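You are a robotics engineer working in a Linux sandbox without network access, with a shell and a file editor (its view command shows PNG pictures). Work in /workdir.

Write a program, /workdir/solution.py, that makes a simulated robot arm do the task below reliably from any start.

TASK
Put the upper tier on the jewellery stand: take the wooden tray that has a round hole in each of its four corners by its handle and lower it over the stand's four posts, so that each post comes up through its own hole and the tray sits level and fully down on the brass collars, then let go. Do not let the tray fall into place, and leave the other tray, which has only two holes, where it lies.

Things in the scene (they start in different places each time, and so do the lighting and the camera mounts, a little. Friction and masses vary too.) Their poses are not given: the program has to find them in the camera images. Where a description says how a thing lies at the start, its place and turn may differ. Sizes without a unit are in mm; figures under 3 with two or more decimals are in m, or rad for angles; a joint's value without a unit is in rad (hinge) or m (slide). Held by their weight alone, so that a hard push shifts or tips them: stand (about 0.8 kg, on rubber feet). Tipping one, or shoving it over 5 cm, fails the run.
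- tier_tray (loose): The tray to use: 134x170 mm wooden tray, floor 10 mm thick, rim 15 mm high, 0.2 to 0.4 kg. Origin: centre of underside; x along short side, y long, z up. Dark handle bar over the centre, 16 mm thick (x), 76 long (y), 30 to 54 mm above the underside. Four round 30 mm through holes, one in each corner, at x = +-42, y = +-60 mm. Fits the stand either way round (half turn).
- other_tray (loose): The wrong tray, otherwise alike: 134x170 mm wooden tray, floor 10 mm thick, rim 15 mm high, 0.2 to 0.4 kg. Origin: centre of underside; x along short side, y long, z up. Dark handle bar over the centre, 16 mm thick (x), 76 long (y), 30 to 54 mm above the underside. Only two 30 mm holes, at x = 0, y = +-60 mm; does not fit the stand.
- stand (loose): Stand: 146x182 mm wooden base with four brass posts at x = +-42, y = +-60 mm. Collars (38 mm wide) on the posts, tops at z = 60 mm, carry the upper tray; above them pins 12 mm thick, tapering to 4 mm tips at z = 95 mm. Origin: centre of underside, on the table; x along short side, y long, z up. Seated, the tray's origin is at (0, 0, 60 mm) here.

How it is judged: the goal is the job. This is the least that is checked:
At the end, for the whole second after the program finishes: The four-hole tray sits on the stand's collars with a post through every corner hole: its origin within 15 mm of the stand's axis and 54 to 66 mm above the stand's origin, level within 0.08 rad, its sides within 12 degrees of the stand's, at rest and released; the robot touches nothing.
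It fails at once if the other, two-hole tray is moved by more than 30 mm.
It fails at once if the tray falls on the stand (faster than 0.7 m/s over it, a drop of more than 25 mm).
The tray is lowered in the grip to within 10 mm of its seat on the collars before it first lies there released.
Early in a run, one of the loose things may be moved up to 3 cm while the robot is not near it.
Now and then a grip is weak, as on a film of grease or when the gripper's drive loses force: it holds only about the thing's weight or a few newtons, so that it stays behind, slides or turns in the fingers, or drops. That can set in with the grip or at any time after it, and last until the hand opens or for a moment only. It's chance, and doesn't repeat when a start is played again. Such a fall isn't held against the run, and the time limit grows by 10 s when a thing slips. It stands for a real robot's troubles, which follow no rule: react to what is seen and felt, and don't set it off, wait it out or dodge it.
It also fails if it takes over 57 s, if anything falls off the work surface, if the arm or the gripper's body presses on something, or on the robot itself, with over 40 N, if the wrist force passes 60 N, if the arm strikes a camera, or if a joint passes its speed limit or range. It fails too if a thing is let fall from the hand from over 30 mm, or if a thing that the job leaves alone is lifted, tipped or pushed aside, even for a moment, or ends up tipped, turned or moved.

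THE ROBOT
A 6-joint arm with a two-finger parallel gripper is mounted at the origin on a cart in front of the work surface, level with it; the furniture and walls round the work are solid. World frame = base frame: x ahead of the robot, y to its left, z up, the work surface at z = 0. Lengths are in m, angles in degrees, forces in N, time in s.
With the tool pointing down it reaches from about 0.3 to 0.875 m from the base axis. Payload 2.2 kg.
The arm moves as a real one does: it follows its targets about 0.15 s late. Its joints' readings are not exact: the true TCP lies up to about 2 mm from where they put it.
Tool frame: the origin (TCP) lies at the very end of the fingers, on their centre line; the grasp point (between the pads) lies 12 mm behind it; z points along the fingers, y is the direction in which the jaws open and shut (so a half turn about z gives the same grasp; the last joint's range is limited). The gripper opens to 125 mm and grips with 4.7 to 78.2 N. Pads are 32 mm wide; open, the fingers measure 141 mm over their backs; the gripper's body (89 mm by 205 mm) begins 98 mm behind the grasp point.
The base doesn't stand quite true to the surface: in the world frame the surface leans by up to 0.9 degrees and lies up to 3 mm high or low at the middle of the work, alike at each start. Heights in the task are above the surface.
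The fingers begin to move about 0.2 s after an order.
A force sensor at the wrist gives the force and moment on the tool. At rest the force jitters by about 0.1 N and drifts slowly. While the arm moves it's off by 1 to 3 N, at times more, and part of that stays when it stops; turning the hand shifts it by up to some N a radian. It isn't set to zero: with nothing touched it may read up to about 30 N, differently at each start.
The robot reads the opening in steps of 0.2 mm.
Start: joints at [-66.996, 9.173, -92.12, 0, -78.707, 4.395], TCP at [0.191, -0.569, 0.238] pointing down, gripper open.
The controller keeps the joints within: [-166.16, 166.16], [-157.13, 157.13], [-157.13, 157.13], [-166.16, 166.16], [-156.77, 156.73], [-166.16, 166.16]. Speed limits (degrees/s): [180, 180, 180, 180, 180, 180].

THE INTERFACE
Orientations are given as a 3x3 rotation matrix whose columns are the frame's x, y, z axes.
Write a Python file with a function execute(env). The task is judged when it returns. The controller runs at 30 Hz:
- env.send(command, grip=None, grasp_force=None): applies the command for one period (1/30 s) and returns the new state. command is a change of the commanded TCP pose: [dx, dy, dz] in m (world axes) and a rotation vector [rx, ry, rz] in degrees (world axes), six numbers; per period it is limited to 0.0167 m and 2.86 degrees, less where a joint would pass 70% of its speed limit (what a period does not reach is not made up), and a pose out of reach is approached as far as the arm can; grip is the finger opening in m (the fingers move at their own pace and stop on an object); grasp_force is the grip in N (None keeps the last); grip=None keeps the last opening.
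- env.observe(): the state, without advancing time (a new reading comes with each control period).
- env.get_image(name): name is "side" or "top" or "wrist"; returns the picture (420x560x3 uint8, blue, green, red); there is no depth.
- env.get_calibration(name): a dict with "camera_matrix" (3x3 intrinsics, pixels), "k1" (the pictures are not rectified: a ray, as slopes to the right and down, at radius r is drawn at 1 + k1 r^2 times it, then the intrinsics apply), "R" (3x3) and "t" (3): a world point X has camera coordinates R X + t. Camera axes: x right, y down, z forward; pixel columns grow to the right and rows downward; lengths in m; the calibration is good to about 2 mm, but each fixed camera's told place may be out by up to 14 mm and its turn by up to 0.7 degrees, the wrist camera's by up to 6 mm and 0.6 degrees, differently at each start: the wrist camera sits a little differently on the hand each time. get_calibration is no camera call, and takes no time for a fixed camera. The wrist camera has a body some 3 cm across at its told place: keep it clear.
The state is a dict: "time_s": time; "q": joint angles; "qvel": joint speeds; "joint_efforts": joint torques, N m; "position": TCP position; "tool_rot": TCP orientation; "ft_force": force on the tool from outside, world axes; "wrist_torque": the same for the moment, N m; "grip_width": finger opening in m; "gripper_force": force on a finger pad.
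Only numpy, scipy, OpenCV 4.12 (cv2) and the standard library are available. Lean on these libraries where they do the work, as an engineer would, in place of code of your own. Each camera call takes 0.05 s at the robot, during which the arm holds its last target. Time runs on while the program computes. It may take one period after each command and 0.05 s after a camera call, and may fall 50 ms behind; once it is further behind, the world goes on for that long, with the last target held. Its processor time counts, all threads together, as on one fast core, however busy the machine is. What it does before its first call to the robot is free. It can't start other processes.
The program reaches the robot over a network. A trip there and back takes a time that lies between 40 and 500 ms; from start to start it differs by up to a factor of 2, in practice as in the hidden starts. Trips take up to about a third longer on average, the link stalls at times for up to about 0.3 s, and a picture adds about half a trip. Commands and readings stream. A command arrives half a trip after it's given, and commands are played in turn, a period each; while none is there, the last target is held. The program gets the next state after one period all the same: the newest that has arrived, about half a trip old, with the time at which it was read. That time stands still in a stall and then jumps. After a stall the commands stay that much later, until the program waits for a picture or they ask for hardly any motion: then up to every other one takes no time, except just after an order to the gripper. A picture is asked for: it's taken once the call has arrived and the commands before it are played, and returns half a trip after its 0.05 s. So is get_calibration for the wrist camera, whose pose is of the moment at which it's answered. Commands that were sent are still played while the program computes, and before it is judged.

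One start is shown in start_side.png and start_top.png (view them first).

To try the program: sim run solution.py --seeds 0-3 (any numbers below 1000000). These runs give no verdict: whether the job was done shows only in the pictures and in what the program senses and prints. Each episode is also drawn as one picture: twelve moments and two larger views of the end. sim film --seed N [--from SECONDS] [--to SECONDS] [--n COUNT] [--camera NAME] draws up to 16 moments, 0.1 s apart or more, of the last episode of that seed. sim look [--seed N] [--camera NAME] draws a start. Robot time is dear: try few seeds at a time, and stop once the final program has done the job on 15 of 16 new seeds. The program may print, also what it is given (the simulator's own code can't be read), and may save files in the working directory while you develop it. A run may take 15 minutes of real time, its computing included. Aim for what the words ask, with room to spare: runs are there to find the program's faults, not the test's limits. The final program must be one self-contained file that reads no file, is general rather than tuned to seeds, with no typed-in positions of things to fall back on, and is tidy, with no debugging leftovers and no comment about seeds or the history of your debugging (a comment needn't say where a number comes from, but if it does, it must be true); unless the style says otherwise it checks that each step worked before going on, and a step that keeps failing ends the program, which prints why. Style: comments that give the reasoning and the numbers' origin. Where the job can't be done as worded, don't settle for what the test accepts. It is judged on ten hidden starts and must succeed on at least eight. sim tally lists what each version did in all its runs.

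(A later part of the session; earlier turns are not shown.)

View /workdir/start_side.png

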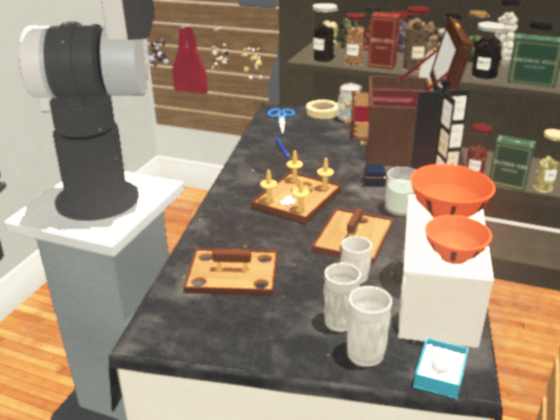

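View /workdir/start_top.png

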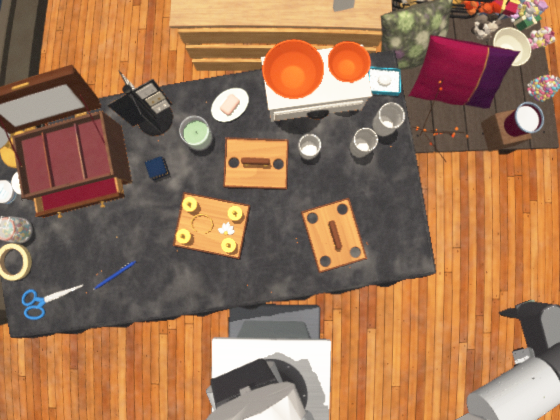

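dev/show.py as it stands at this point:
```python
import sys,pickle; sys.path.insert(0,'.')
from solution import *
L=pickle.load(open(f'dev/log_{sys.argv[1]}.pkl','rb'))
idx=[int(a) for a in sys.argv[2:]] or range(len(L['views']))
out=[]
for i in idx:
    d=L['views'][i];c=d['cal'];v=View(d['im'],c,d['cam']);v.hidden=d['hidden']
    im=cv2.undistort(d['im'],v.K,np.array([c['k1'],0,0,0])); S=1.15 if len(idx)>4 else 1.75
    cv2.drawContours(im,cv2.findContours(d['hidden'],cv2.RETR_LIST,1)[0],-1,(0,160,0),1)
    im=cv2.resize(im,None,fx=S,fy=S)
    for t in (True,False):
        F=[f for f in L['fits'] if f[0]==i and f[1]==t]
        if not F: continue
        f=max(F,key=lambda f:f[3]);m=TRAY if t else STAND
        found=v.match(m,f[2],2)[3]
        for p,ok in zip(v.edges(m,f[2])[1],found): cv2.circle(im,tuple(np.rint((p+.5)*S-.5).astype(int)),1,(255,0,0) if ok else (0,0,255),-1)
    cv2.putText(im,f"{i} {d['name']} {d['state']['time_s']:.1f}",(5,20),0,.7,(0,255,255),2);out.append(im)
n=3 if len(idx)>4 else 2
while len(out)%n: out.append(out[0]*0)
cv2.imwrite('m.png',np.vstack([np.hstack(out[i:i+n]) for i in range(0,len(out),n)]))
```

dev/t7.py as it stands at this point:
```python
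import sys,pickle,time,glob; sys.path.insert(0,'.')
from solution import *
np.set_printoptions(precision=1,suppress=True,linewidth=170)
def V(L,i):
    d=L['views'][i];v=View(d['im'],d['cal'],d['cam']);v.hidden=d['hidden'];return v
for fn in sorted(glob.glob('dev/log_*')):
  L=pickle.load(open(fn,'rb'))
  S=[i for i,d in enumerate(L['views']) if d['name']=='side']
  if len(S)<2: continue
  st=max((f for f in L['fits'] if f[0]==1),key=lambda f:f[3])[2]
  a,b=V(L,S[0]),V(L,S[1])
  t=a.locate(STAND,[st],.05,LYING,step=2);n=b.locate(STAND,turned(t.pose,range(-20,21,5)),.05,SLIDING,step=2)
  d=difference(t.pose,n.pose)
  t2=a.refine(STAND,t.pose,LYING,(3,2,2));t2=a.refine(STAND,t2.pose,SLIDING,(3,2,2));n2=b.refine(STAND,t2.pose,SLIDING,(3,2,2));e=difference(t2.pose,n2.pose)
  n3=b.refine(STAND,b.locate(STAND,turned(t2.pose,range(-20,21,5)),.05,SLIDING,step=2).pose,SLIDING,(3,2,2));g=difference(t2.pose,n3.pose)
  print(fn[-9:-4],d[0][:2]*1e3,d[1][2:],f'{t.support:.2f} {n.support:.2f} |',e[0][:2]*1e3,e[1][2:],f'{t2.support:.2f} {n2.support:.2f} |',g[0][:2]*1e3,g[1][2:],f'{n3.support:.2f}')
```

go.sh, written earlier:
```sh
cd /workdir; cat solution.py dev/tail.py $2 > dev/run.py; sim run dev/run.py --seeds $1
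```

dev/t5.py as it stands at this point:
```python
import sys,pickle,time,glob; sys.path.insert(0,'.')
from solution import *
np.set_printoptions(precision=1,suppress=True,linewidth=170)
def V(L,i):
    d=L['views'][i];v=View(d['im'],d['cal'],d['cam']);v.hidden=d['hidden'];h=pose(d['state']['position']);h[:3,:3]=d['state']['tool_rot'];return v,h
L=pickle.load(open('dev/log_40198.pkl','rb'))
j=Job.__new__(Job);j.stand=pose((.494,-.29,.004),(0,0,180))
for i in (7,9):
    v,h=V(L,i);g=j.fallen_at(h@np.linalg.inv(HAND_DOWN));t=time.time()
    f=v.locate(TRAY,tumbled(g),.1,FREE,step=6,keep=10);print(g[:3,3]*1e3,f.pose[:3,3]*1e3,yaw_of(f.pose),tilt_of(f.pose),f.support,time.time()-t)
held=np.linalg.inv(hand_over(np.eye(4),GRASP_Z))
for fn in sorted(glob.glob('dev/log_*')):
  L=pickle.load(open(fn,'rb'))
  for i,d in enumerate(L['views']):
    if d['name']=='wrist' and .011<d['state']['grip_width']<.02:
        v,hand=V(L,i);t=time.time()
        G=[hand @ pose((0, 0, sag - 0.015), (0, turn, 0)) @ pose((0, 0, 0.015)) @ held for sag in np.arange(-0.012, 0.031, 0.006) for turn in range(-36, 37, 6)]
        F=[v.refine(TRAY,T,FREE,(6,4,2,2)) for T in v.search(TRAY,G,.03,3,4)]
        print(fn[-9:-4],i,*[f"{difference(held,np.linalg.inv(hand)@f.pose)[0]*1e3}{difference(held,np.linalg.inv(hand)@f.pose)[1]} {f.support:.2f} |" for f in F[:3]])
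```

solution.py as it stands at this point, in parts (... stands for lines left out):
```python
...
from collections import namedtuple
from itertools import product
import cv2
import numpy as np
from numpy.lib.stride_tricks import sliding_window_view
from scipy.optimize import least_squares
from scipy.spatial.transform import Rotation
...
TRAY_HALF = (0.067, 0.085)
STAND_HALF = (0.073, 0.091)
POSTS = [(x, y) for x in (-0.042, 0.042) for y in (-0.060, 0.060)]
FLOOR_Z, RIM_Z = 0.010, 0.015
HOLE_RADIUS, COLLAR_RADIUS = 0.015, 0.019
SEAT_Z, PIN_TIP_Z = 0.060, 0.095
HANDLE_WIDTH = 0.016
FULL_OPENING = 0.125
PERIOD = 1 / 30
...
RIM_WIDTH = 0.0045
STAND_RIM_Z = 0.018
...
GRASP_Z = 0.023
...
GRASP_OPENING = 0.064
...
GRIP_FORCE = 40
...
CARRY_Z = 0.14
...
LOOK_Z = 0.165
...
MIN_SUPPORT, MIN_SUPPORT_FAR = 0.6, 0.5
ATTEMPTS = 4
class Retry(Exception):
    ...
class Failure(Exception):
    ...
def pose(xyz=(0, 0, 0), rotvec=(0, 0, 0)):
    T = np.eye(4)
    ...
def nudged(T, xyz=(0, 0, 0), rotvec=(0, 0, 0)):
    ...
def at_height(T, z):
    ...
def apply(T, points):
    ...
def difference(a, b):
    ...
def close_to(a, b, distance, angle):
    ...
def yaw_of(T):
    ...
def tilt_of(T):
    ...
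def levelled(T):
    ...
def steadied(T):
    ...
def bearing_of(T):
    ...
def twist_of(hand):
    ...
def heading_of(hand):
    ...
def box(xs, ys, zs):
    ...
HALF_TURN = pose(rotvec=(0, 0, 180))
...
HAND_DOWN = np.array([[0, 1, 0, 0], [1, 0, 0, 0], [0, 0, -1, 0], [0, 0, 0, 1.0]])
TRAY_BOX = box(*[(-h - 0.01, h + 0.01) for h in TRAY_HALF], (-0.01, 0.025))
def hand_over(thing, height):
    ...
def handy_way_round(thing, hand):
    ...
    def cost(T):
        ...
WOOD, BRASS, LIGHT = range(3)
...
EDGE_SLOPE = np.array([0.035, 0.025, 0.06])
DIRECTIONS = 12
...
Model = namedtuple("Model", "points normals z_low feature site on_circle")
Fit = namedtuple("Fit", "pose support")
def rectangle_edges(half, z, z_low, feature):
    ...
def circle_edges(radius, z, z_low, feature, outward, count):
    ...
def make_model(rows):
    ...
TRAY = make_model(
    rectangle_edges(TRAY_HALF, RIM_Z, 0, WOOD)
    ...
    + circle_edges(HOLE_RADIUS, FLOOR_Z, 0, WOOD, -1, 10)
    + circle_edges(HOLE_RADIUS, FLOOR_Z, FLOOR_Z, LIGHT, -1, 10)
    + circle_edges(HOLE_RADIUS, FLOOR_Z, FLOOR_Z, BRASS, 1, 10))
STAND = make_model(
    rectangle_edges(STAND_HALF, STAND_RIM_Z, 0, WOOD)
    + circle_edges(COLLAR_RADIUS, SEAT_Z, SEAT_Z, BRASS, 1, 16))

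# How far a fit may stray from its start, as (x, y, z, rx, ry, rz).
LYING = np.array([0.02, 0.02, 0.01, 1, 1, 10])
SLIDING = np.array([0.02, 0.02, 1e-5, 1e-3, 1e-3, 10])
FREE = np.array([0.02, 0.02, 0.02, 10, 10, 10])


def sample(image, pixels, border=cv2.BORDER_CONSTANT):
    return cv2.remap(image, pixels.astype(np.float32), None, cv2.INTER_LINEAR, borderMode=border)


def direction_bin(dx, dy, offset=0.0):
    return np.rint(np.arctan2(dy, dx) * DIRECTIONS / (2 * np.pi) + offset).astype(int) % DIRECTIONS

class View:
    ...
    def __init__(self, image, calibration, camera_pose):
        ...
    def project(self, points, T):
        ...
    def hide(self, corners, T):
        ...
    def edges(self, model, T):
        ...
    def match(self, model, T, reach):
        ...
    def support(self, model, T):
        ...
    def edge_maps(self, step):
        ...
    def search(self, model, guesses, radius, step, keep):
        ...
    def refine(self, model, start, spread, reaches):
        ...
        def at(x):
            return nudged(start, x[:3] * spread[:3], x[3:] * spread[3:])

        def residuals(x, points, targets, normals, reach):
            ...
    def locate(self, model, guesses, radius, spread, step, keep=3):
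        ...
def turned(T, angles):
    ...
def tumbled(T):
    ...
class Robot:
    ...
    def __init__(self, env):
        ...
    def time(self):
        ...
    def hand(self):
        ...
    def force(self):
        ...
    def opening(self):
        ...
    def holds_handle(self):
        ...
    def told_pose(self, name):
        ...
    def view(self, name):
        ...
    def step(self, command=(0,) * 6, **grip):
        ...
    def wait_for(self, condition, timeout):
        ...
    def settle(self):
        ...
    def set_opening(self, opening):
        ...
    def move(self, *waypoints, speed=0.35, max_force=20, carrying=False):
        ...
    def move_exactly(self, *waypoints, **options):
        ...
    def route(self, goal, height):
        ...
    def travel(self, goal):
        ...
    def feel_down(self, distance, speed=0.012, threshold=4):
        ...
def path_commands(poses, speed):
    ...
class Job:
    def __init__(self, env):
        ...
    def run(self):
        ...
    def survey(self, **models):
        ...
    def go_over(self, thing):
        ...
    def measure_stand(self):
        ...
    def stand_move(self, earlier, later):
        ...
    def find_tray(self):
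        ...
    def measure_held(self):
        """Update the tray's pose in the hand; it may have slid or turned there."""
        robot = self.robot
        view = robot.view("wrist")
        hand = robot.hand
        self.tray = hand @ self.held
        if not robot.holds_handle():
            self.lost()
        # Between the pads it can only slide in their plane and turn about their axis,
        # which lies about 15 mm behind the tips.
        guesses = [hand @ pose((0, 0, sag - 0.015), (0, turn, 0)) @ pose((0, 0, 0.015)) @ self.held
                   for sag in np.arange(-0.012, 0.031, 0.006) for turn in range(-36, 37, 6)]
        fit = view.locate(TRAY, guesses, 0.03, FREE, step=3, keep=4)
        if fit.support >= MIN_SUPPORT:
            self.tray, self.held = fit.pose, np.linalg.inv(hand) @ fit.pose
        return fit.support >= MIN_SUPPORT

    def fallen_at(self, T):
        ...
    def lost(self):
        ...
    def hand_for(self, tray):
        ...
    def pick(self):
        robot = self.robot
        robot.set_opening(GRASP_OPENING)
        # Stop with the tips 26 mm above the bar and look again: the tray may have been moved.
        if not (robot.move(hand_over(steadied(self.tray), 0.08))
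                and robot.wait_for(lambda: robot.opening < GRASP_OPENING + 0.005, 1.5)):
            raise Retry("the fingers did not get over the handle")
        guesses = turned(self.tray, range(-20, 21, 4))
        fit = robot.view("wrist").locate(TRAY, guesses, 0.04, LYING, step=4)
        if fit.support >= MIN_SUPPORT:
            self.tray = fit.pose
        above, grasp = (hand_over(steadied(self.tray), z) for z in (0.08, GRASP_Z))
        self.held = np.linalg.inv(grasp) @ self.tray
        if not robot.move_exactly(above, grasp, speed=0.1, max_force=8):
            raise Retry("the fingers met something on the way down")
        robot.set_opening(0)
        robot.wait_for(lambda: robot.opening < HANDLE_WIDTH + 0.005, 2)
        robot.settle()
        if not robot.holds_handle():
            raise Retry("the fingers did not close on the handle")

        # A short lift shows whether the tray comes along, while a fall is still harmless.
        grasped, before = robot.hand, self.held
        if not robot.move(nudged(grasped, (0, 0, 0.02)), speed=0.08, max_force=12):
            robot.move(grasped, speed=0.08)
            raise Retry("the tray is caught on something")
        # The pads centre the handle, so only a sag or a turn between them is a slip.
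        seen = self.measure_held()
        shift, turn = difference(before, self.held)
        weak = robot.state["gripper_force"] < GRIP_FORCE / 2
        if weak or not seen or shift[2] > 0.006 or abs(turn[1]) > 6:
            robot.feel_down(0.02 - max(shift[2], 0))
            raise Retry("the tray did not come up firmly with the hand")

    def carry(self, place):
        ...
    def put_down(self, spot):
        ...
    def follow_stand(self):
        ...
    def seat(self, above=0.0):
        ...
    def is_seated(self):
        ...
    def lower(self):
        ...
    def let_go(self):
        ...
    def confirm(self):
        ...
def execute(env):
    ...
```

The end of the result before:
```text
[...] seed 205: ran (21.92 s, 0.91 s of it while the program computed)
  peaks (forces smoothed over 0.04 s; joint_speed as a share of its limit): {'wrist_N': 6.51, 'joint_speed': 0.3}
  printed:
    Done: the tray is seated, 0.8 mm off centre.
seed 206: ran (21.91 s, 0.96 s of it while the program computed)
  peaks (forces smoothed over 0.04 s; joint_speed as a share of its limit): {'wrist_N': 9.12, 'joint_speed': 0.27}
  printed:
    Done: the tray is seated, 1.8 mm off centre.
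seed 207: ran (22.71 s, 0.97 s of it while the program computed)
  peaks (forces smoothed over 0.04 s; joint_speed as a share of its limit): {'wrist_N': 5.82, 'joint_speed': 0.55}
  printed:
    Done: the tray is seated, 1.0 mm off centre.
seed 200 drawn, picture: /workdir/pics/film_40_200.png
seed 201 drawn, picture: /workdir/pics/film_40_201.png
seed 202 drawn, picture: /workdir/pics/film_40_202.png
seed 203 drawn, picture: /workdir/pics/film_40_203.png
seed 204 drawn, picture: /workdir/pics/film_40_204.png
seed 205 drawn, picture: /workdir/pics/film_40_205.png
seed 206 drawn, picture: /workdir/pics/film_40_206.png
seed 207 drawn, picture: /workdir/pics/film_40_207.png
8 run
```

```bash
cd /workdir; sim film --seed 203 --from 12 --to 21 --n 16 --camera wrist
```

```text
picture: /workdir/pics/part_1_203.png
```

View /workdir/pics/part_1_203.png

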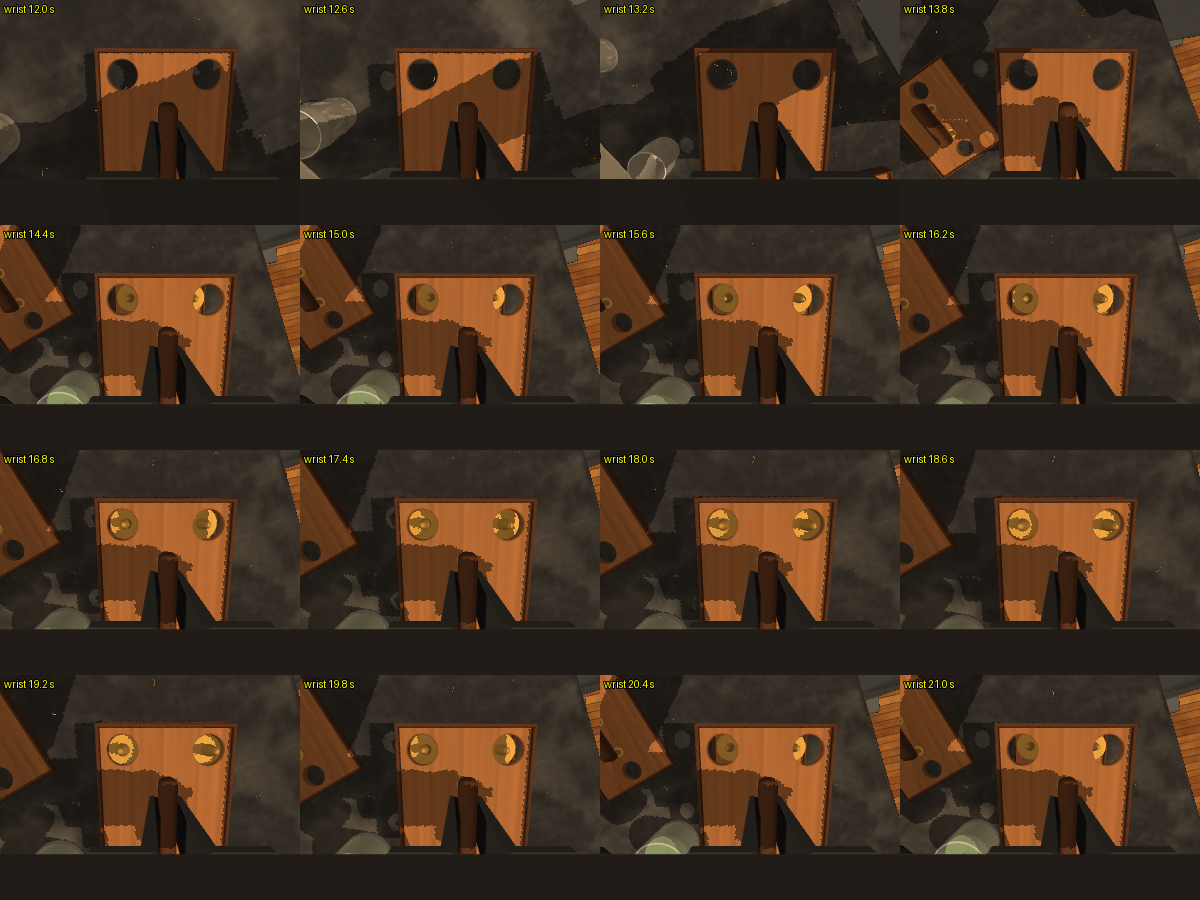

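```bash
cd /workdir; sh dev/go.sh 203; cat > dev/t8.py <<'E'
import sys,pickle,time,glob; sys.path.insert(0,'.')
from solution import *
np.set_printoptions(precision=1,suppress=True,linewidth=190)
for fn in sorted(glob.glob('dev/log_*')):
  L=pickle.load(open(fn,'rb'))
  I=[i for i,d in enumerate(L['views']) if d['name']=='wrist' and .011<d['state']['grip_width']<.02 and .07<d['state']['position'][2]<.095]
  for i in I:
    F=[f for f in L['fits'] if f[0]==i]
    print(fn[-9:-4],i,*[f"z{f[2][2,3]*1e3:.1f} t{tilt_of(f[2]):.1f} s{f[3]:.2f} |" for f in F])
E
python3 dev/t8.py
```

```text
seed 203: ran (22.84 s, 0.6 s of it while the program computed)
  peaks (forces smoothed over 0.04 s; joint_speed as a share of its limit): {'wrist_N': 10.51, 'joint_speed': 0.4}
  printed:
    [  0.1] survey  sup 1.00 1.00
    [  5.1] measure_stand [420.6 238.   -0.4] yaw 166.8 tilt 0.6 sup 0.93 0.90 0.89
    [  7.4] find_tray [ 507.6 -138.5   -2.4] yaw 147.8 tilt 0.3 sup 1.00
    [ 11.6] measure_held [ 506.5 -136.4   16.6] yaw 147.7 tilt 0.2 held [-0.9  0.7 22.5] w 15.8 gf 40 Fz 0.5 sup 1.00
    [ 14.3] measure_held [420.8 237.2 140.5] yaw 166.8 tilt 0.1 held [-0.9  0.8 22.3] w 15.8 gf 40 Fz 0.9 sup 0.96
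    [ 14.5] follow_stand [420.6 238.   -0.4] yaw 166.8 tilt 0.6 sup 0.90 0.74
    [ 18.9] measure_held [420.9 238.4  58.1] yaw 166.9 tilt 2.0 held [-0.8  0.7 21.5] w 15.8 gf 40 Fz 13.4 sup 0.91
    Done: the tray is seated, 1.2 mm off centre.
    [ 21.5] confirm [421.7 237.5  57.5] yaw 166.9 tilt 0.9 sup 0.88
    log 38017
seed 203 drawn, picture: /workdir/pics/film_41_203.png
1 run
12838 12 z63.7 t0.2 s0.97 |
17445 7 z58.8 t0.9 s0.99 |
18608 7 z65.9 t1.1 s1.00 |
22921 10 z67.3 t0.4 s1.00 | z67.3 t0.5 s1.00 | z67.3 t0.3 s1.00 | z67.3 t0.3 s1.00 |
31979 7 z63.4 t0.3 s0.97 | z63.5 t0.4 s0.97 | z63.4 t0.3 s0.97 | z63.4 t0.2 s0.97 |
34929 12 z60.8 t0.8 s1.00 |
38017 9 z58.1 t2.0 s0.91 | z58.0 t1.9 s0.91 | z58.1 t2.0 s0.91 | z58.1 t1.9 s0.91 |
40198 12 z61.0 t0.5 s1.00 | z61.4 t0.2 s1.00 | z60.9 t0.3 s1.00 | z68.2 t0.9 s0.78 |
44631 9 z66.7 t0.4 s1.00 | z66.8 t0.3 s1.00 | z66.8 t0.2 s1.00 | z66.7 t0.3 s1.00 |
57702 9 z64.4 t2.2 s1.00 |
60155 12 z63.0 t0.3 s1.00 | z63.1 t0.1 s1.00 | z63.0 t0.3 s1.00 | z62.7 t0.6 s1.00 |
60980 7 z66.9 t1.2 s1.00 |
84008 7 z58.9 t0.9 s0.93 |
94218 8 z63.8 t27.7 s1.00 | z63.8 t27.6 s1.00 | z63.8 t27.7 s1.00 | z63.8 t27.7 s1.00 |
94218 11 z68.0 t1.9 s1.00 | z68.0 t1.9 s1.00 | z68.0 t2.0 s1.00 | z68.0 t2.1 s1.00 |
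95956 23 z67.7 t0.5 s1.00 | z67.7 t0.5 s1.00 | z67.8 t0.6 s1.00 | z67.9 t0.6 s1.00 |
96696 7 z59.3 t12.9 s0.89 | z59.3 t12.9 s0.89 | z59.2 t13.0 s0.89 | z59.4 t13.1 s0.89 |
96696 10 z64.3 t0.2 s0.95 | z64.4 t0.3 s0.95 | z64.4 t0.5 s0.95 | z64.4 t0.4 s0.95 |
97494 7 z63.8 t0.3 s1.00 |
```

```bash
cd /workdir; python3 dev/show.py 38017 9 10; cat > dev/t9.py <<'E'
import sys,pickle,time,glob; sys.path.insert(0,'.')
from solution import *
from multiprocessing import Pool
np.set_printoptions(precision=1,suppress=True,linewidth=190)
def one(fn):
  cv2.setNumThreads(1)
  rng=np.random.default_rng(0)
  L=pickle.load(open(fn,'rb'))
  I=[i for i,d in enumerate(L['views']) if d['name']=='wrist' and .011<d['state']['grip_width']<.02 and .07<d['state']['position'][2]<.095]
  if not I: return ''
  i=I[-1];d=L['views'][i];ref=max((f for f in L['fits'] if f[0]==i),key=lambda f:f[3])[2]
  hand=pose(d['state']['position']);hand[:3,:3]=d['state']['tool_rot'];R=[]
  for k in range(14):
    im=np.clip(d['im']+rng.normal(0,2,d['im'].shape),0,255).astype('u1')
    v=View(im,d['cal'],d['cam']);v.hidden=d['hidden']
    class Rb: pass
    j=Job.__new__(Job);j.robot=r=Rb();r.view=lambda n:v;r.hand=hand;r.holds_handle=lambda:True
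    j.held=np.linalg.inv(hand)@nudged(levelled(ref),rng.normal(0,.001,3),rng.normal(0,.5,3)*(1,1,.2))
    ok=j.measure_held();R.append((ok,(j.tray[2,3]-ref[2,3])*1e3,tilt_of(j.tray),v.support(TRAY,j.tray)))
  R=np.array(R);return f"{fn[-9:-4]} ok {R[:,0].min()} dz {R[:,1].min():.1f}..{R[:,1].max():.1f} tilt {R[:,2].min():.1f}..{R[:,2].max():.1f} sup {R[:,3].min():.2f}"
print('\n'.join(x for x in Pool(4).map(one,sorted(glob.glob('dev/log_*'))) if x))
E
python3 dev/t9.py
```

View /workdir/m.png

```text
12838 ok 1.0 dz -0.2..0.1 tilt 0.2..0.7 sup 0.97
17445 ok 1.0 dz -0.1..0.1 tilt 0.8..1.0 sup 0.99
18608 ok 1.0 dz -0.0..0.4 tilt 0.6..1.3 sup 1.00
22921 ok 1.0 dz -0.1..0.0 tilt 0.1..0.4 sup 1.00
31979 ok 1.0 dz -0.1..0.0 tilt 0.2..0.4 sup 0.97
34929 ok 1.0 dz -0.5..0.1 tilt 0.6..1.2 sup 1.00
38017 ok 1.0 dz -0.3..1.4 tilt 1.0..7.2 sup 0.91
40198 ok 1.0 dz -0.2..0.3 tilt 0.1..0.8 sup 0.97
44631 ok 1.0 dz -0.1..0.1 tilt 0.2..0.5 sup 1.00
57702 ok 1.0 dz -0.0..0.2 tilt 2.1..2.7 sup 1.00
60155 ok 1.0 dz -0.3..0.3 tilt 0.2..0.6 sup 1.00
60980 ok 1.0 dz -0.2..0.4 tilt 0.8..1.4 sup 1.00
84008 ok 1.0 dz -0.0..0.1 tilt 0.9..1.1 sup 0.93
94218 ok 1.0 dz -0.1..0.1 tilt 1.7..2.0 sup 1.00
95956 ok 1.0 dz -0.2..0.1 tilt 0.3..0.7 sup 1.00
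96696 ok 1.0 dz -0.1..0.1 tilt 0.2..0.5 sup 0.92
97494 ok 1.0 dz -0.0..0.1 tilt 0.2..0.4 sup 1.00
```

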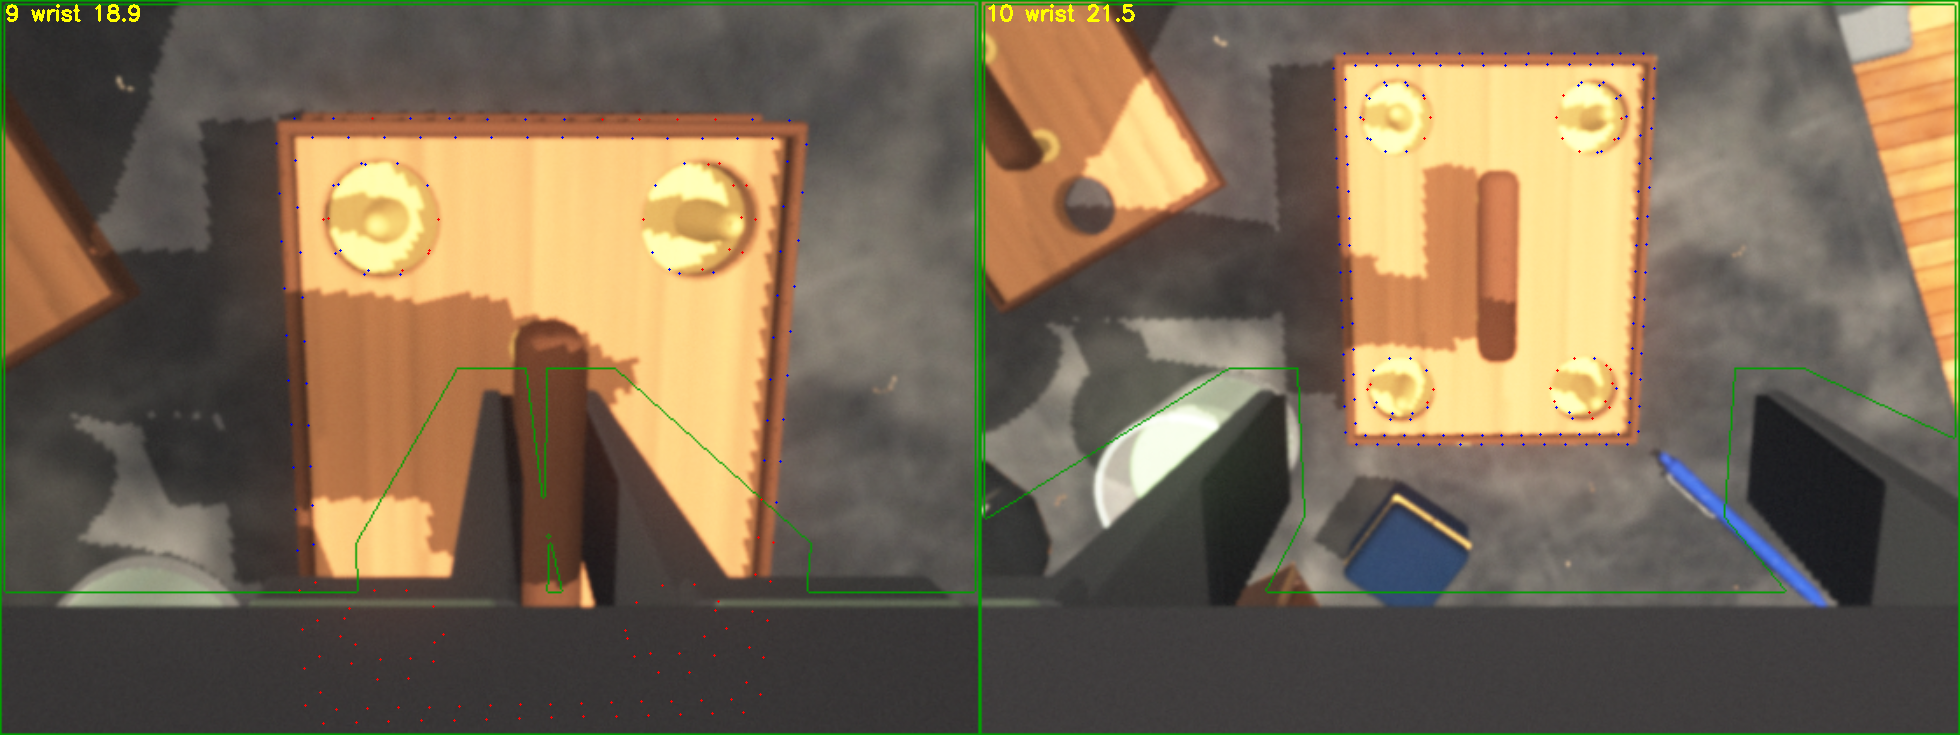

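```bash
cd /workdir; python3 - <<'E'
s=open('solution.py').read()
def rep(a,b):
    global s
    assert s.count(a)==1,a
    s=s.replace(a,b)
rep("""# How far a fit may stray from its start, as (x, y, z, rx, ry, rz).""","""# How far a fit may stray from its start, as (x, y, z, rx, ry, rz) in the thing's frame.""")
rep("""FREE = np.array([0.02, 0.02, 0.02, 10, 10, 10])
""","""FREE = np.array([0.02, 0.02, 0.02, 10, 10, 10])
# The pads keep the tray from rolling, which the half of it then in view shows poorly.
GRIPPED = np.array([0.02, 0.02, 0.02, 5, 0.3, 2])
""")
rep("return nudged(start, x[:3] * spread[:3], x[3:] * spread[3:])","return start @ pose(x[:3] * spread[:3], x[3:] * spread[3:])")
rep("guesses, 0.03, FREE, step=3, keep=4)","guesses, 0.03, GRIPPED, step=3, keep=4)")
open('solution.py','w').write(s)
E
sed -i 's/range(14)/range(24)/' dev/t9.py; python3 dev/t9.py; sed -i 's/F=\[v.refine(TRAY,T,FREE/F=[v.refine(TRAY,T,GRIPPED/; s/^for i in (7,9):/for i in ():/; s/F\[:3\]/[max(F,key=lambda f:f.support)]/' dev/t5.py; python3 dev/t5.py | paste - - ; python3 dev/t7.py | cut -c1-45
```

```text
12838 ok 1.0 dz -0.4..0.2 tilt 0.1..1.1 sup 0.97
17445 ok 1.0 dz -0.4..0.0 tilt 0.5..1.2 sup 0.99
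18608 ok 1.0 dz -0.2..0.7 tilt 0.2..1.1 sup 1.00
22921 ok 1.0 dz -0.3..0.0 tilt 0.1..1.0 sup 1.00
31979 ok 1.0 dz -0.3..0.2 tilt 0.2..1.1 sup 0.97
34929 ok 1.0 dz -0.6..0.0 tilt 0.0..1.1 sup 1.00
38017 ok 1.0 dz -1.3..-0.3 tilt 0.0..1.2 sup 0.91
40198 ok 1.0 dz -1.1..0.8 tilt 0.0..1.3 sup 1.00
44631 ok 1.0 dz -0.4..0.2 tilt 0.2..1.1 sup 1.00
57702 ok 1.0 dz -0.3..0.1 tilt 0.4..1.6 sup 1.00
60155 ok 1.0 dz -0.4..0.5 tilt 0.1..1.1 sup 1.00
60980 ok 1.0 dz -0.3..0.2 tilt 0.4..1.1 sup 1.00
84008 ok 1.0 dz -0.4..0.2 tilt 0.4..1.2 sup 0.93
94218 ok 1.0 dz -1.4..-0.3 tilt 0.1..1.1 sup 1.00
95956 ok 1.0 dz -0.3..0.1 tilt 0.0..1.4 sup 1.00
96696 ok 1.0 dz -0.3..0.3 tilt 0.0..1.2 sup 0.92
97494 ok 1.0 dz -0.2..0.1 tilt 0.1..1.1 sup 0.98
12838 4 [-0.2 -1.6 19. ][-0.   0.   0.2] 1.00 |	12838 6 [-1.2 -1.6 -1. ][ 0.  -0.2  0.1] 1.00 |
12838 9 [ 0.1 -1.6  0.4][0.  0.3 0.2] 0.97 |	12838 10 [ 0.1 -1.6  0.3][0.  0.2 0.2] 0.97 |
12838 12 [ 0.2 -2.   0.3][ 0.  -0.   0.2] 0.97 |	17445 4 [ 1.   0.4 -0.8][ 0.   0.3 -0.3] 0.99 |
17445 5 [ 1.1  0.3 -0.1][ 0.   0.8 -0.3] 0.93 |	17445 7 [ 1.2  0.4 -0.8][ 0.   0.2 -0.4] 0.99 |
18608 4 [ 1.5  0.1 -0.5][-0.   0.6 -0. ] 1.00 |	18608 5 [1.5 0.2 0. ][ 0.   0.9 -0.1] 0.97 |
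18608 7 [ 1.9 -0.1 -0.2][0.  1.2 0. ] 1.00 |	22921 4 [ 1.6 -5.5  0.3][-0.   0.3  0.1] 1.00 |
22921 7 [ 1.1 -5.3 -0.7][ 0.1 -0.3  0.2] 0.98 |	22921 8 [ 1.2 -5.4 -0.4][0.1 0.1 0.2] 0.90 |
22921 10 [ 1.1 -5.7 -0.2][0.  0.3 0.2] 1.00 |	31979 4 [-0.5 -3.9 -0.3][-0.  -1.  -0.2] 1.00 |
31979 5 [-0.9 -3.8  3.8][ 0.  -0.7 -0.3] 0.87 |	31979 7 [-0.6 -4.1  3.7][ 0.  -0.5 -0.3] 0.97 |
34929 4 [-0.9 -4.3  0.1][ 0.  -0.3 -0.2] 1.00 |	34929 5 [-0.9 -4.3  0.2][ 0.   0.  -0.2] 0.95 |
34929 9 [ 0.2 -4.  -0.4][ 0.  -0.1 -0.3] 1.00 |	34929 10 [-0.1 -4.2  0.2][ 0.   0.3 -0.2] 0.95 |
34929 12 [ 0.3 -4.5 -0.5][ 0.   0.2 -0.3] 1.00 |	34955 4 [-0.2  3.9 -0.4][-0.   0.8  0.1] 1.00 |
38017 6 [-0.9  0.6 -0.5][ 0.  -0.1  0.1] 1.00 |	38017 7 [-1.   0.7 -0.7][ 0.  -0.2  0. ] 0.96 |
38017 9 [-0.8  0.6 -0.7][ 0.  -0.3  0. ] 0.92 |	40198 6 [-0.2  2.9 -0.8][ 0.   0.3 -0. ] 1.00 |
40198 9 [0.2 4.9 2.2][-0.   0.7 -0.1] 0.89 |	40198 10 [0.5 4.8 2.2][-0.   0.6 -0.1] 0.92 |
40198 12 [0.4 4.4 0.8][-0.   0.1 -0.2] 1.00 |	44631 4 [ 0.3 -0.6 -0.8][ 0. -0.  0.] 1.00 |
44631 6 [ 0.1 -0.6 -3.3][0.  0.  0.1] 1.00 |	44631 7 [ 0.2 -0.5 -3.2][0.  0.1 0. ] 0.95 |
44631 9 [ 0.5 -0.9 -3.1][0.  0.6 0.1] 1.00 |	57702 4 [-1.6  2.7 -1.1][-0.   0.4 -0.1] 1.00 |
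57702 6 [-15.5   3.5   2.9][-0.   0.8 -0.2] 0.96 |	57702 7 [-15.1   3.6   2.7][-0.   0.8 -0.1] 0.92 |
57702 9 [-14.9   4.1   3. ][-0.   1.8 -0.1] 1.00 |	60155 9 [-0.2  2.9 -0.2][0.  0.2 0.1] 1.00 |
60155 10 [-0.2  2.9  0.6][-0.   0.6  0.1] 0.97 |	60155 12 [ 0.3  3.2 -0.3][-0.   0.7  0.1] 1.00 |
60980 4 [-0.2  1.8 -0.5][ 0.   0.3 -0.2] 1.00 |	60980 5 [-0.   1.6  0.1][ 0.   0.7 -0.1] 1.00 |
60980 7 [ 0.6  1.4 -0. ][ 0.   1.1 -0.1] 1.00 |	84008 4 [0.1 1.9 1.6][-0.   1.8  0.2] 0.99 |
84008 5 [3.8 1.8 4.7][0.  5.5 0.2] 0.92 |	84008 7 [3.3 1.6 3.6][0.  5.8 0.2] 0.93 |
94218 4 [-0.4 -0.7 -0.2][-0.  -0.5 -0. ] 1.00 |	94218 8 [-1.3 -1.1 -0.9][0.  0.2 0.1] 1.00 |
94218 9 [-1.1 -1.1 -0.7][0.  0.4 0. ] 0.97 |	94218 11 [-0.9 -1.7 -0.9][0.  0.1 0.1] 1.00 |
95956 6 [-0.9 -0.4 -0.6][ 0.  -0.2  0.2] 1.00 |	95956 7 [-1.  -0.6  0.3][0.  0.2 0.2] 0.97 |
95956 9 [-1.  -0.3 -0.7][ 0.  -0.7  0.2] 0.95 |	95956 10 [-1.  -0.5 -0.3][ 0.  -0.5  0.1] 0.97 |
95956 12 [-1.1 -0.6 -0. ][ 0.  -0.1  0.2] 0.92 |	95956 13 [-0.9 -0.4 -0.3][ 0.  -0.1  0.1] 1.00 |
95956 14 [-1.  -0.9 -0.6][ 0.  -0.5  0.2] 0.98 |	95956 20 [-0.5 -0.4 -0.4][ 0.  -0.2  0.2] 1.00 |
95956 21 [-0.6 -0.6  0.4][-0.  -0.1  0.2] 1.00 |	95956 23 [-0.3 -0.1 -0.4][-0.  -0.   0.3] 1.00 |
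96696 4 [-1.1  1.1 -0.6][0.  0.2 0. ] 1.00 |	96696 7 [-0.7  1.5 -1.7][-0.  -1.3 -0. ] 0.89 |
96696 8 [-0.6  1.4 -1.2][ 0.  -0.6  0. ] 0.92 |	96696 10 [-0.1  1.  -1.4][ 0.  -0.4  0. ] 0.95 |
97494 4 [ 1.6 -1.1 -0.5][-0.   0.4 -0.3] 1.00 |	97494 5 [ 1.9 -1.1 -0. ][-0.   1.3 -0.2] 1.00 |
97494 7 [ 2.  -0.9 -0.6][-0.   1.  -0.3] 1.00 |	
12838 [ 1.5 -0.1] [-0.3] 0.75 0.78 | [ 1.4 -0
17445 [ 0.3 -0. ] [0.2] 0.89 0.89 | [0.1 0.2]
18608 [ 0.6 -0.1] [-0.5] 0.85 0.85 | [0.6 0.1
22921 [-0.1  0.1] [-0.] 0.93 0.89 | [-0.1  0.
31979 [-0.1  0.9] [-0.3] 0.87 0.81 | [-0.   0
34929 [-0.1  0.7] [-0.2] 0.89 0.85 | [0.1 0.9
38017 [-0.   0.3] [-0.1] 0.89 0.90 | [-0.1  0
40198 [-0.   0.2] [-0.1] 0.83 0.84 | [-0.   0
44631 [ 0.3 -3.2] [-0.1] 0.93 0.90 | [-0.  -0
57702 [-0.   0.2] [0.5] 0.91 0.85 | [0.1 0.2]
60155 [15.7 21.6] [0.2] 0.86 0.87 | [-0.8  5.
60980 [-0.3  0.5] [-0.1] 0.95 0.87 | [-0.1  0
84008 [0.3 0.3] [-0.] 0.87 0.84 | [0.2 0.2] [
94218 [-0.3 -0. ] [0.2] 0.85 0.83 | [-0.3 -0.
95956 [-0.2  0.1] [0.1] 0.87 0.90 | [-0.1  0.
96696 [-2.1  8.1] [-3.6] 0.73 0.71 | [-3.   7
97494 [0.2 0. ] [-0.1] 0.87 0.86 | [ 0.  -0.2
```

```bash
cd /workdir; python3 - <<'E'
s=open('solution.py').read()
a="self.held = np.linalg.inv(grasp) @ self.tray"
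assert a in s
s=s.replace(a,"self.held = np.linalg.inv(grasp) @ steadied(self.tray)")
open('solution.py','w').write(s)
E
sim run solution.py --seeds 300-307 | grep -v drawn
```

```text
seed 300: ran (22.24 s, 0.83 s of it while the program computed)
  peaks (forces smoothed over 0.04 s; joint_speed as a share of its limit): {'wrist_N': 6.0, 'joint_speed': 0.31}
  printed:
    Done: the tray is seated, 1.4 mm off centre.
seed 301: ran (21.09 s, 0.92 s of it while the program computed)
  peaks (forces smoothed over 0.04 s; joint_speed as a share of its limit): {'wrist_N': 9.79, 'joint_speed': 0.35}
  printed:
    Done: the tray is seated, 1.8 mm off centre.
seed 302: ran (21.17 s, 0.94 s of it while the program computed)
  peaks (forces smoothed over 0.04 s; joint_speed as a share of its limit): {'wrist_N': 10.34, 'joint_speed': 0.27}
  printed:
    Done: the tray is seated, 0.7 mm off centre.
seed 303: ran (22.37 s, 0.94 s of it while the program computed)
  peaks (forces smoothed over 0.04 s; joint_speed as a share of its limit): {'wrist_N': 12.24, 'joint_speed': 0.36}
  printed:
    Done: the tray is seated, 0.7 mm off centre.
seed 304: ran (24.22 s, 0.81 s of it while the program computed)
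  peaks (forces smoothed over 0.04 s; joint_speed as a share of its limit): {'wrist_N': 9.24, 'joint_speed': 0.56}
  printed:
    Done: the tray is seated, 1.3 mm off centre.
seed 305: ran (24.63 s, 1.11 s of it while the program computed)
  peaks (forces smoothed over 0.04 s; joint_speed as a share of its limit): {'wrist_N': 11.85, 'joint_speed': 0.37}
  printed:
    Done: the tray is seated, 1.6 mm off centre.
seed 306: ran (21.49 s, 0.68 s of it while the program computed)
  peaks (forces smoothed over 0.04 s; joint_speed as a share of its limit): {'wrist_N': 7.39, 'joint_speed': 0.25}
  printed:
    Done: the tray is seated, 2.2 mm off centre.
seed 307: ran (22.82 s, 1.04 s of it while the program computed)
  peaks (forces smoothed over 0.04 s; joint_speed as a share of its limit): {'wrist_N': 13.0, 'joint_speed': 0.54}
  printed:
    Done: the tray is seated, 1.6 mm off centre.
8 run
```

```bash
cd /workdir; sim run solution.py --seeds 308-315 | grep -v drawn; python3 - <<'E'
import cv2,glob,numpy as np
ims=[]
for s in range(300,316):
    f=glob.glob(f'pics/film_*_{s}.png')[0];im=cv2.imread(f)
    a=im[675:1125,130:500]; b=cv2.resize(im[450:675,900:1200],(370,278))
    c=np.vstack([a[:300],b[60:260]]);cv2.putText(c,str(s),(5,40),0,.8,(0,255,255),2);ims.append(c)
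cv2.imwrite('m.png',np.vstack([np.hstack(ims[i:i+4]) for i in range(0,16,4)]))
E
```

View /workdir/m.png

```text
seed 308: ran (23.73 s, 0.83 s of it while the program computed)
  peaks (forces smoothed over 0.04 s; joint_speed as a share of its limit): {'wrist_N': 6.41, 'joint_speed': 0.29}
  printed:
    Done: the tray is seated, 2.8 mm off centre.
seed 309: ran (23.05 s, 0.8 s of it while the program computed)
  peaks (forces smoothed over 0.04 s; joint_speed as a share of its limit): {'wrist_N': 8.41, 'joint_speed': 0.3}
  printed:
    Done: the tray is seated, 2.3 mm off centre.
seed 310: ran (22.65 s, 0.92 s of it while the program computed)
  peaks (forces smoothed over 0.04 s; joint_speed as a share of its limit): {'wrist_N': 8.08, 'joint_speed': 0.29}
  printed:
    Done: the tray is seated, 2.2 mm off centre.
seed 311: ran (22.25 s, 0.92 s of it while the program computed)
  peaks (forces smoothed over 0.04 s; joint_speed as a share of its limit): {'wrist_N': 8.43, 'joint_speed': 0.23}
  printed:
    Done: the tray is seated, 3.6 mm off centre.
seed 312: ran (24.49 s, 0.98 s of it while the program computed)
  peaks (forces smoothed over 0.04 s; joint_speed as a share of its limit): {'wrist_N': 8.96, 'joint_speed': 0.38}
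  printed:
    Done: the tray is seated, 0.9 mm off centre.
seed 313: ran (20.93 s, 0.92 s of it while the program computed)
  peaks (forces smoothed over 0.04 s; joint_speed as a share of its limit): {'wrist_N': 8.79, 'joint_speed': 0.34}
  printed:
    Done: the tray is seated, 1.8 mm off centre.
seed 314: ran (26.87 s, 1.07 s of it while the program computed)
  peaks (forces smoothed over 0.04 s; joint_speed as a share of its limit): {'wrist_N': 11.46, 'joint_speed': 0.27}
  printed:
    9.5 s: the tray did not come up firmly with the hand
    Done: the tray is seated, 2.1 mm off centre.
seed 315: ran (20.45 s, 0.88 s of it while the program computed)
  peaks (forces smoothed over 0.04 s; joint_speed as a share of its limit): {'wrist_N': 7.87, 'joint_speed': 0.27}
  printed:
    Done: the tray is seated, 1.8 mm off centre.
8 run
```

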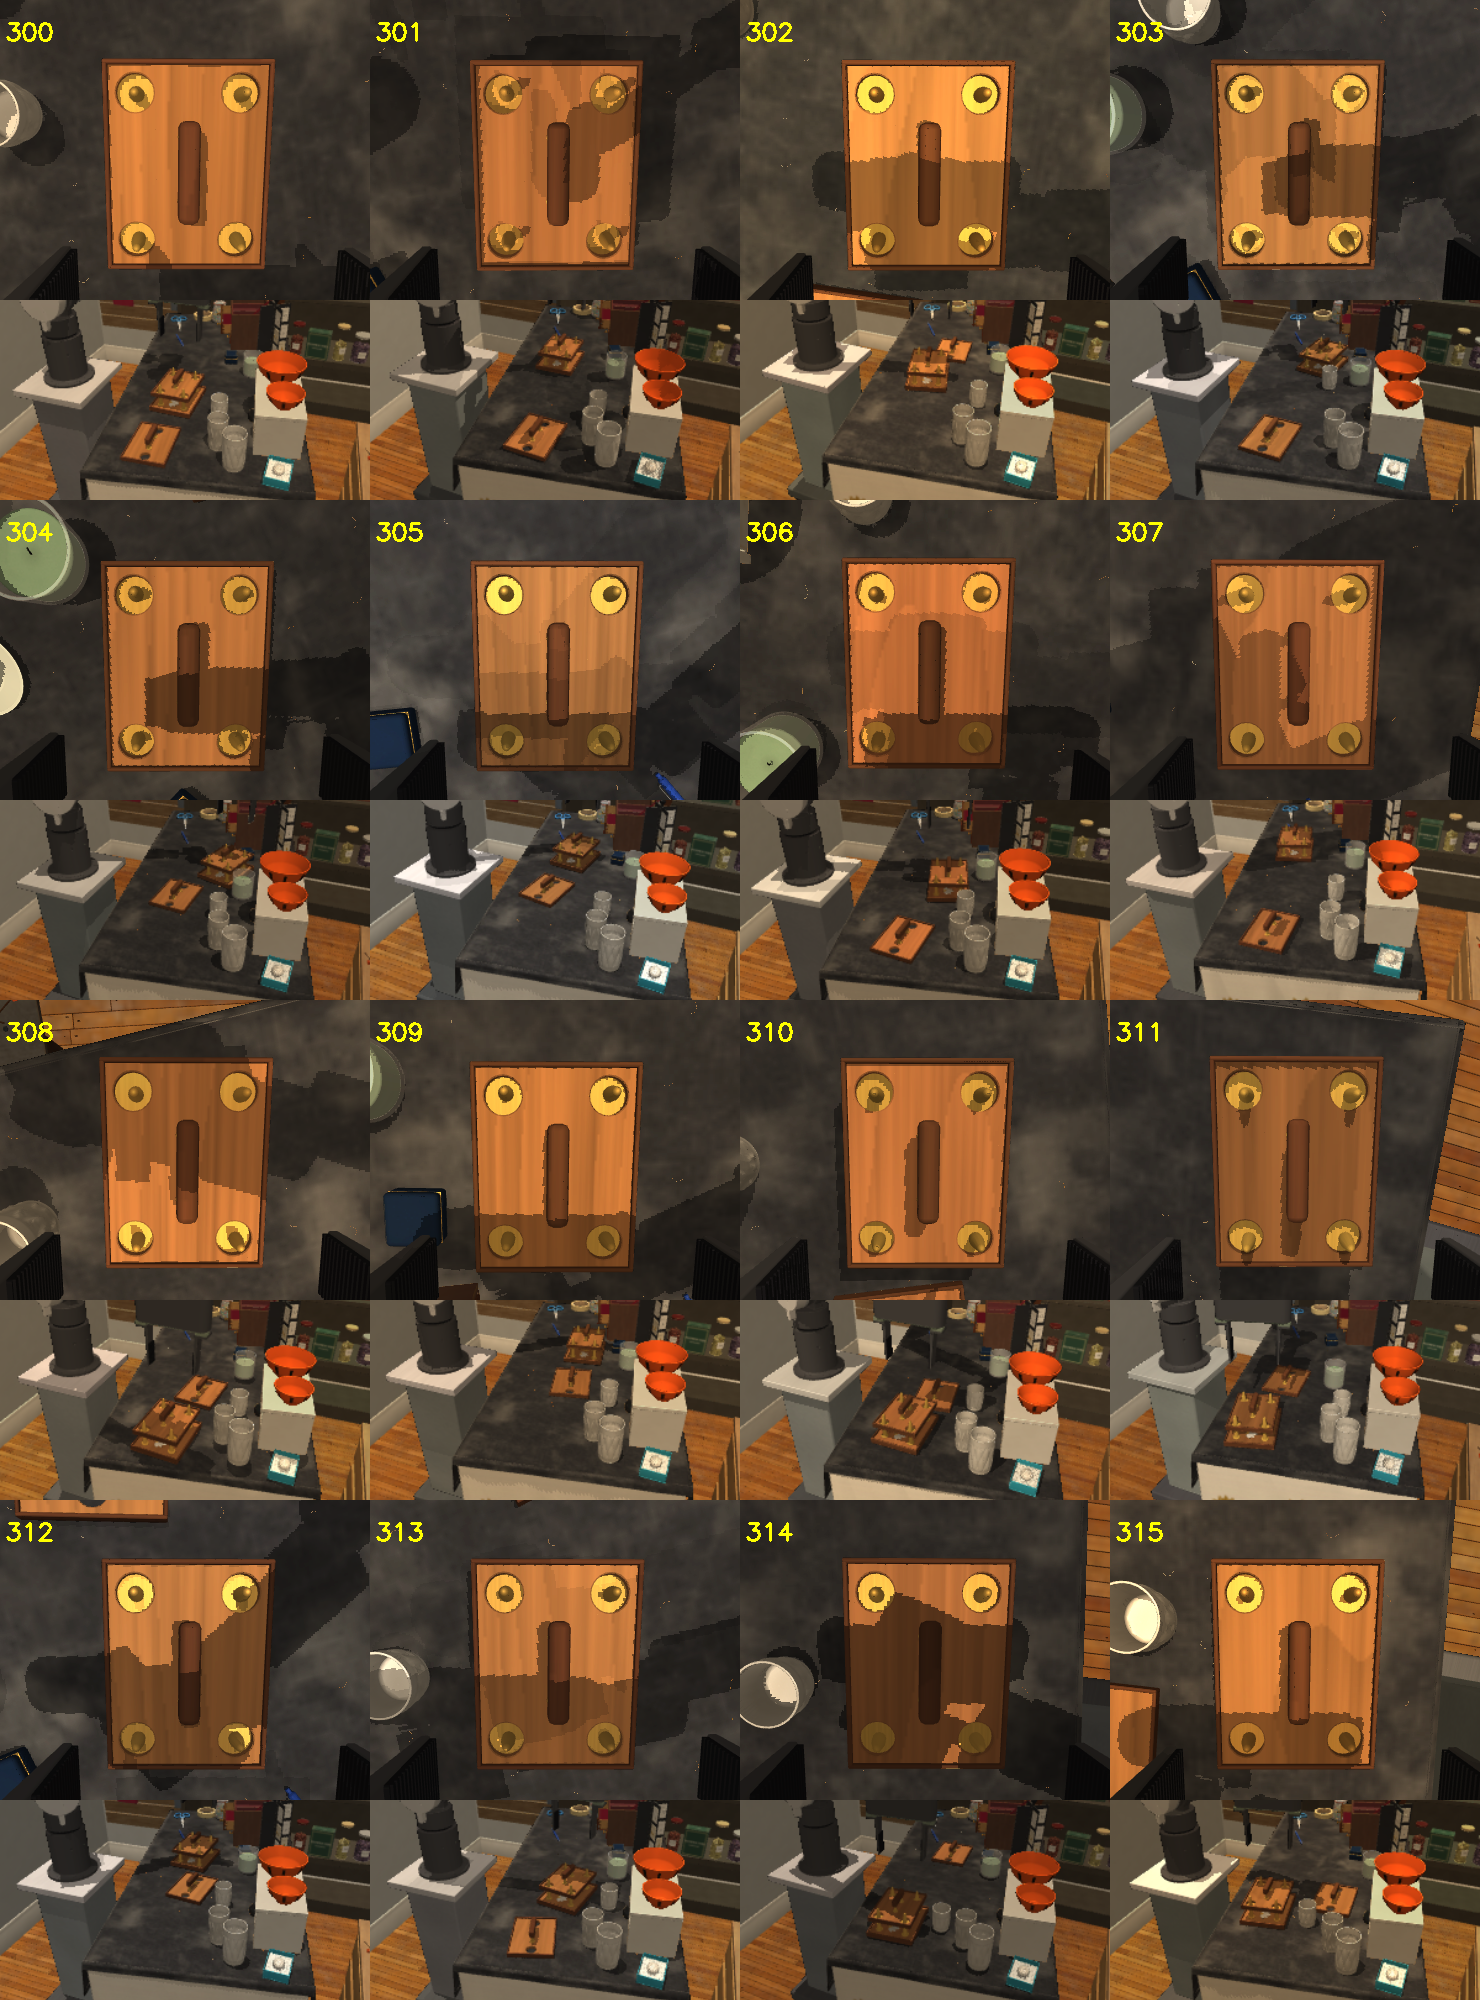

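```bash
cd /workdir; sim tally | tail -25; grep -n -i -E "seed|debug|pickle|open\(" solution.py; awk 'length>100' solution.py; wc -l solution.py; rm -rf m.png m2.png m3.png __pycache__
```

```text
versions 1-7: 15 runs
version 8, dev/run.py: 1 runs, on seeds 1; peak wrist force 7 N, highest fall 0 mm, largest shift of a thing to be left alone 0 mm
version 9, dev/run.py: 2 runs, on seeds 14-15; peak wrist force 9 N, highest fall 46 mm, largest shift of a thing to be left alone 6 mm
version 10, dev/run.py: 1 runs, on seeds 16; peak wrist force 7 N, highest fall 24 mm, largest shift of a thing to be left alone 0 mm
version 11, solution.py: 8 runs, on seeds 100-107; peak wrist force 12 N, highest fall 0 mm, largest shift of a thing to be left alone 0 mm
version 12, dev/run.py: 1 runs, on seeds 103; peak wrist force 7 N, highest fall 0 mm, largest shift of a thing to be left alone 0 mm
version 13, dev/run.py: 1 runs, on seeds 103; peak wrist force 6 N, highest fall 0 mm, largest shift of a thing to be left alone 0 mm
version 14, dev/run.py: 1 runs, on seeds 17; peak wrist force 22 N, highest fall 0 mm, largest shift of a thing to be left alone 0 mm
version 15, dev/run.py: 1 runs, on seeds 11; peak wrist force 4 N, highest fall 0 mm, largest shift of a thing to be left alone 0 mm
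version 16, dev/run.py: 1 runs, on seeds 11; peak wrist force 10 N, highest fall 29 mm, largest shift of a thing to be left alone 7 mm
version 17, solution.py: 8 runs, on seeds 200-207; peak wrist force 17 N, highest fall 0 mm, largest shift of a thing to be left alone 0 mm
version 18, dev/run.py: 1 runs, on seeds 203; peak wrist force 10 N, highest fall 0 mm, largest shift of a thing to be left alone 0 mm
version 19, solution.py as it stands: 16 runs, on seeds 300-315; peak wrist force 13 N, highest fall 0 mm, largest shift of a thing to be left alone 0 mm
780 solution.py
```

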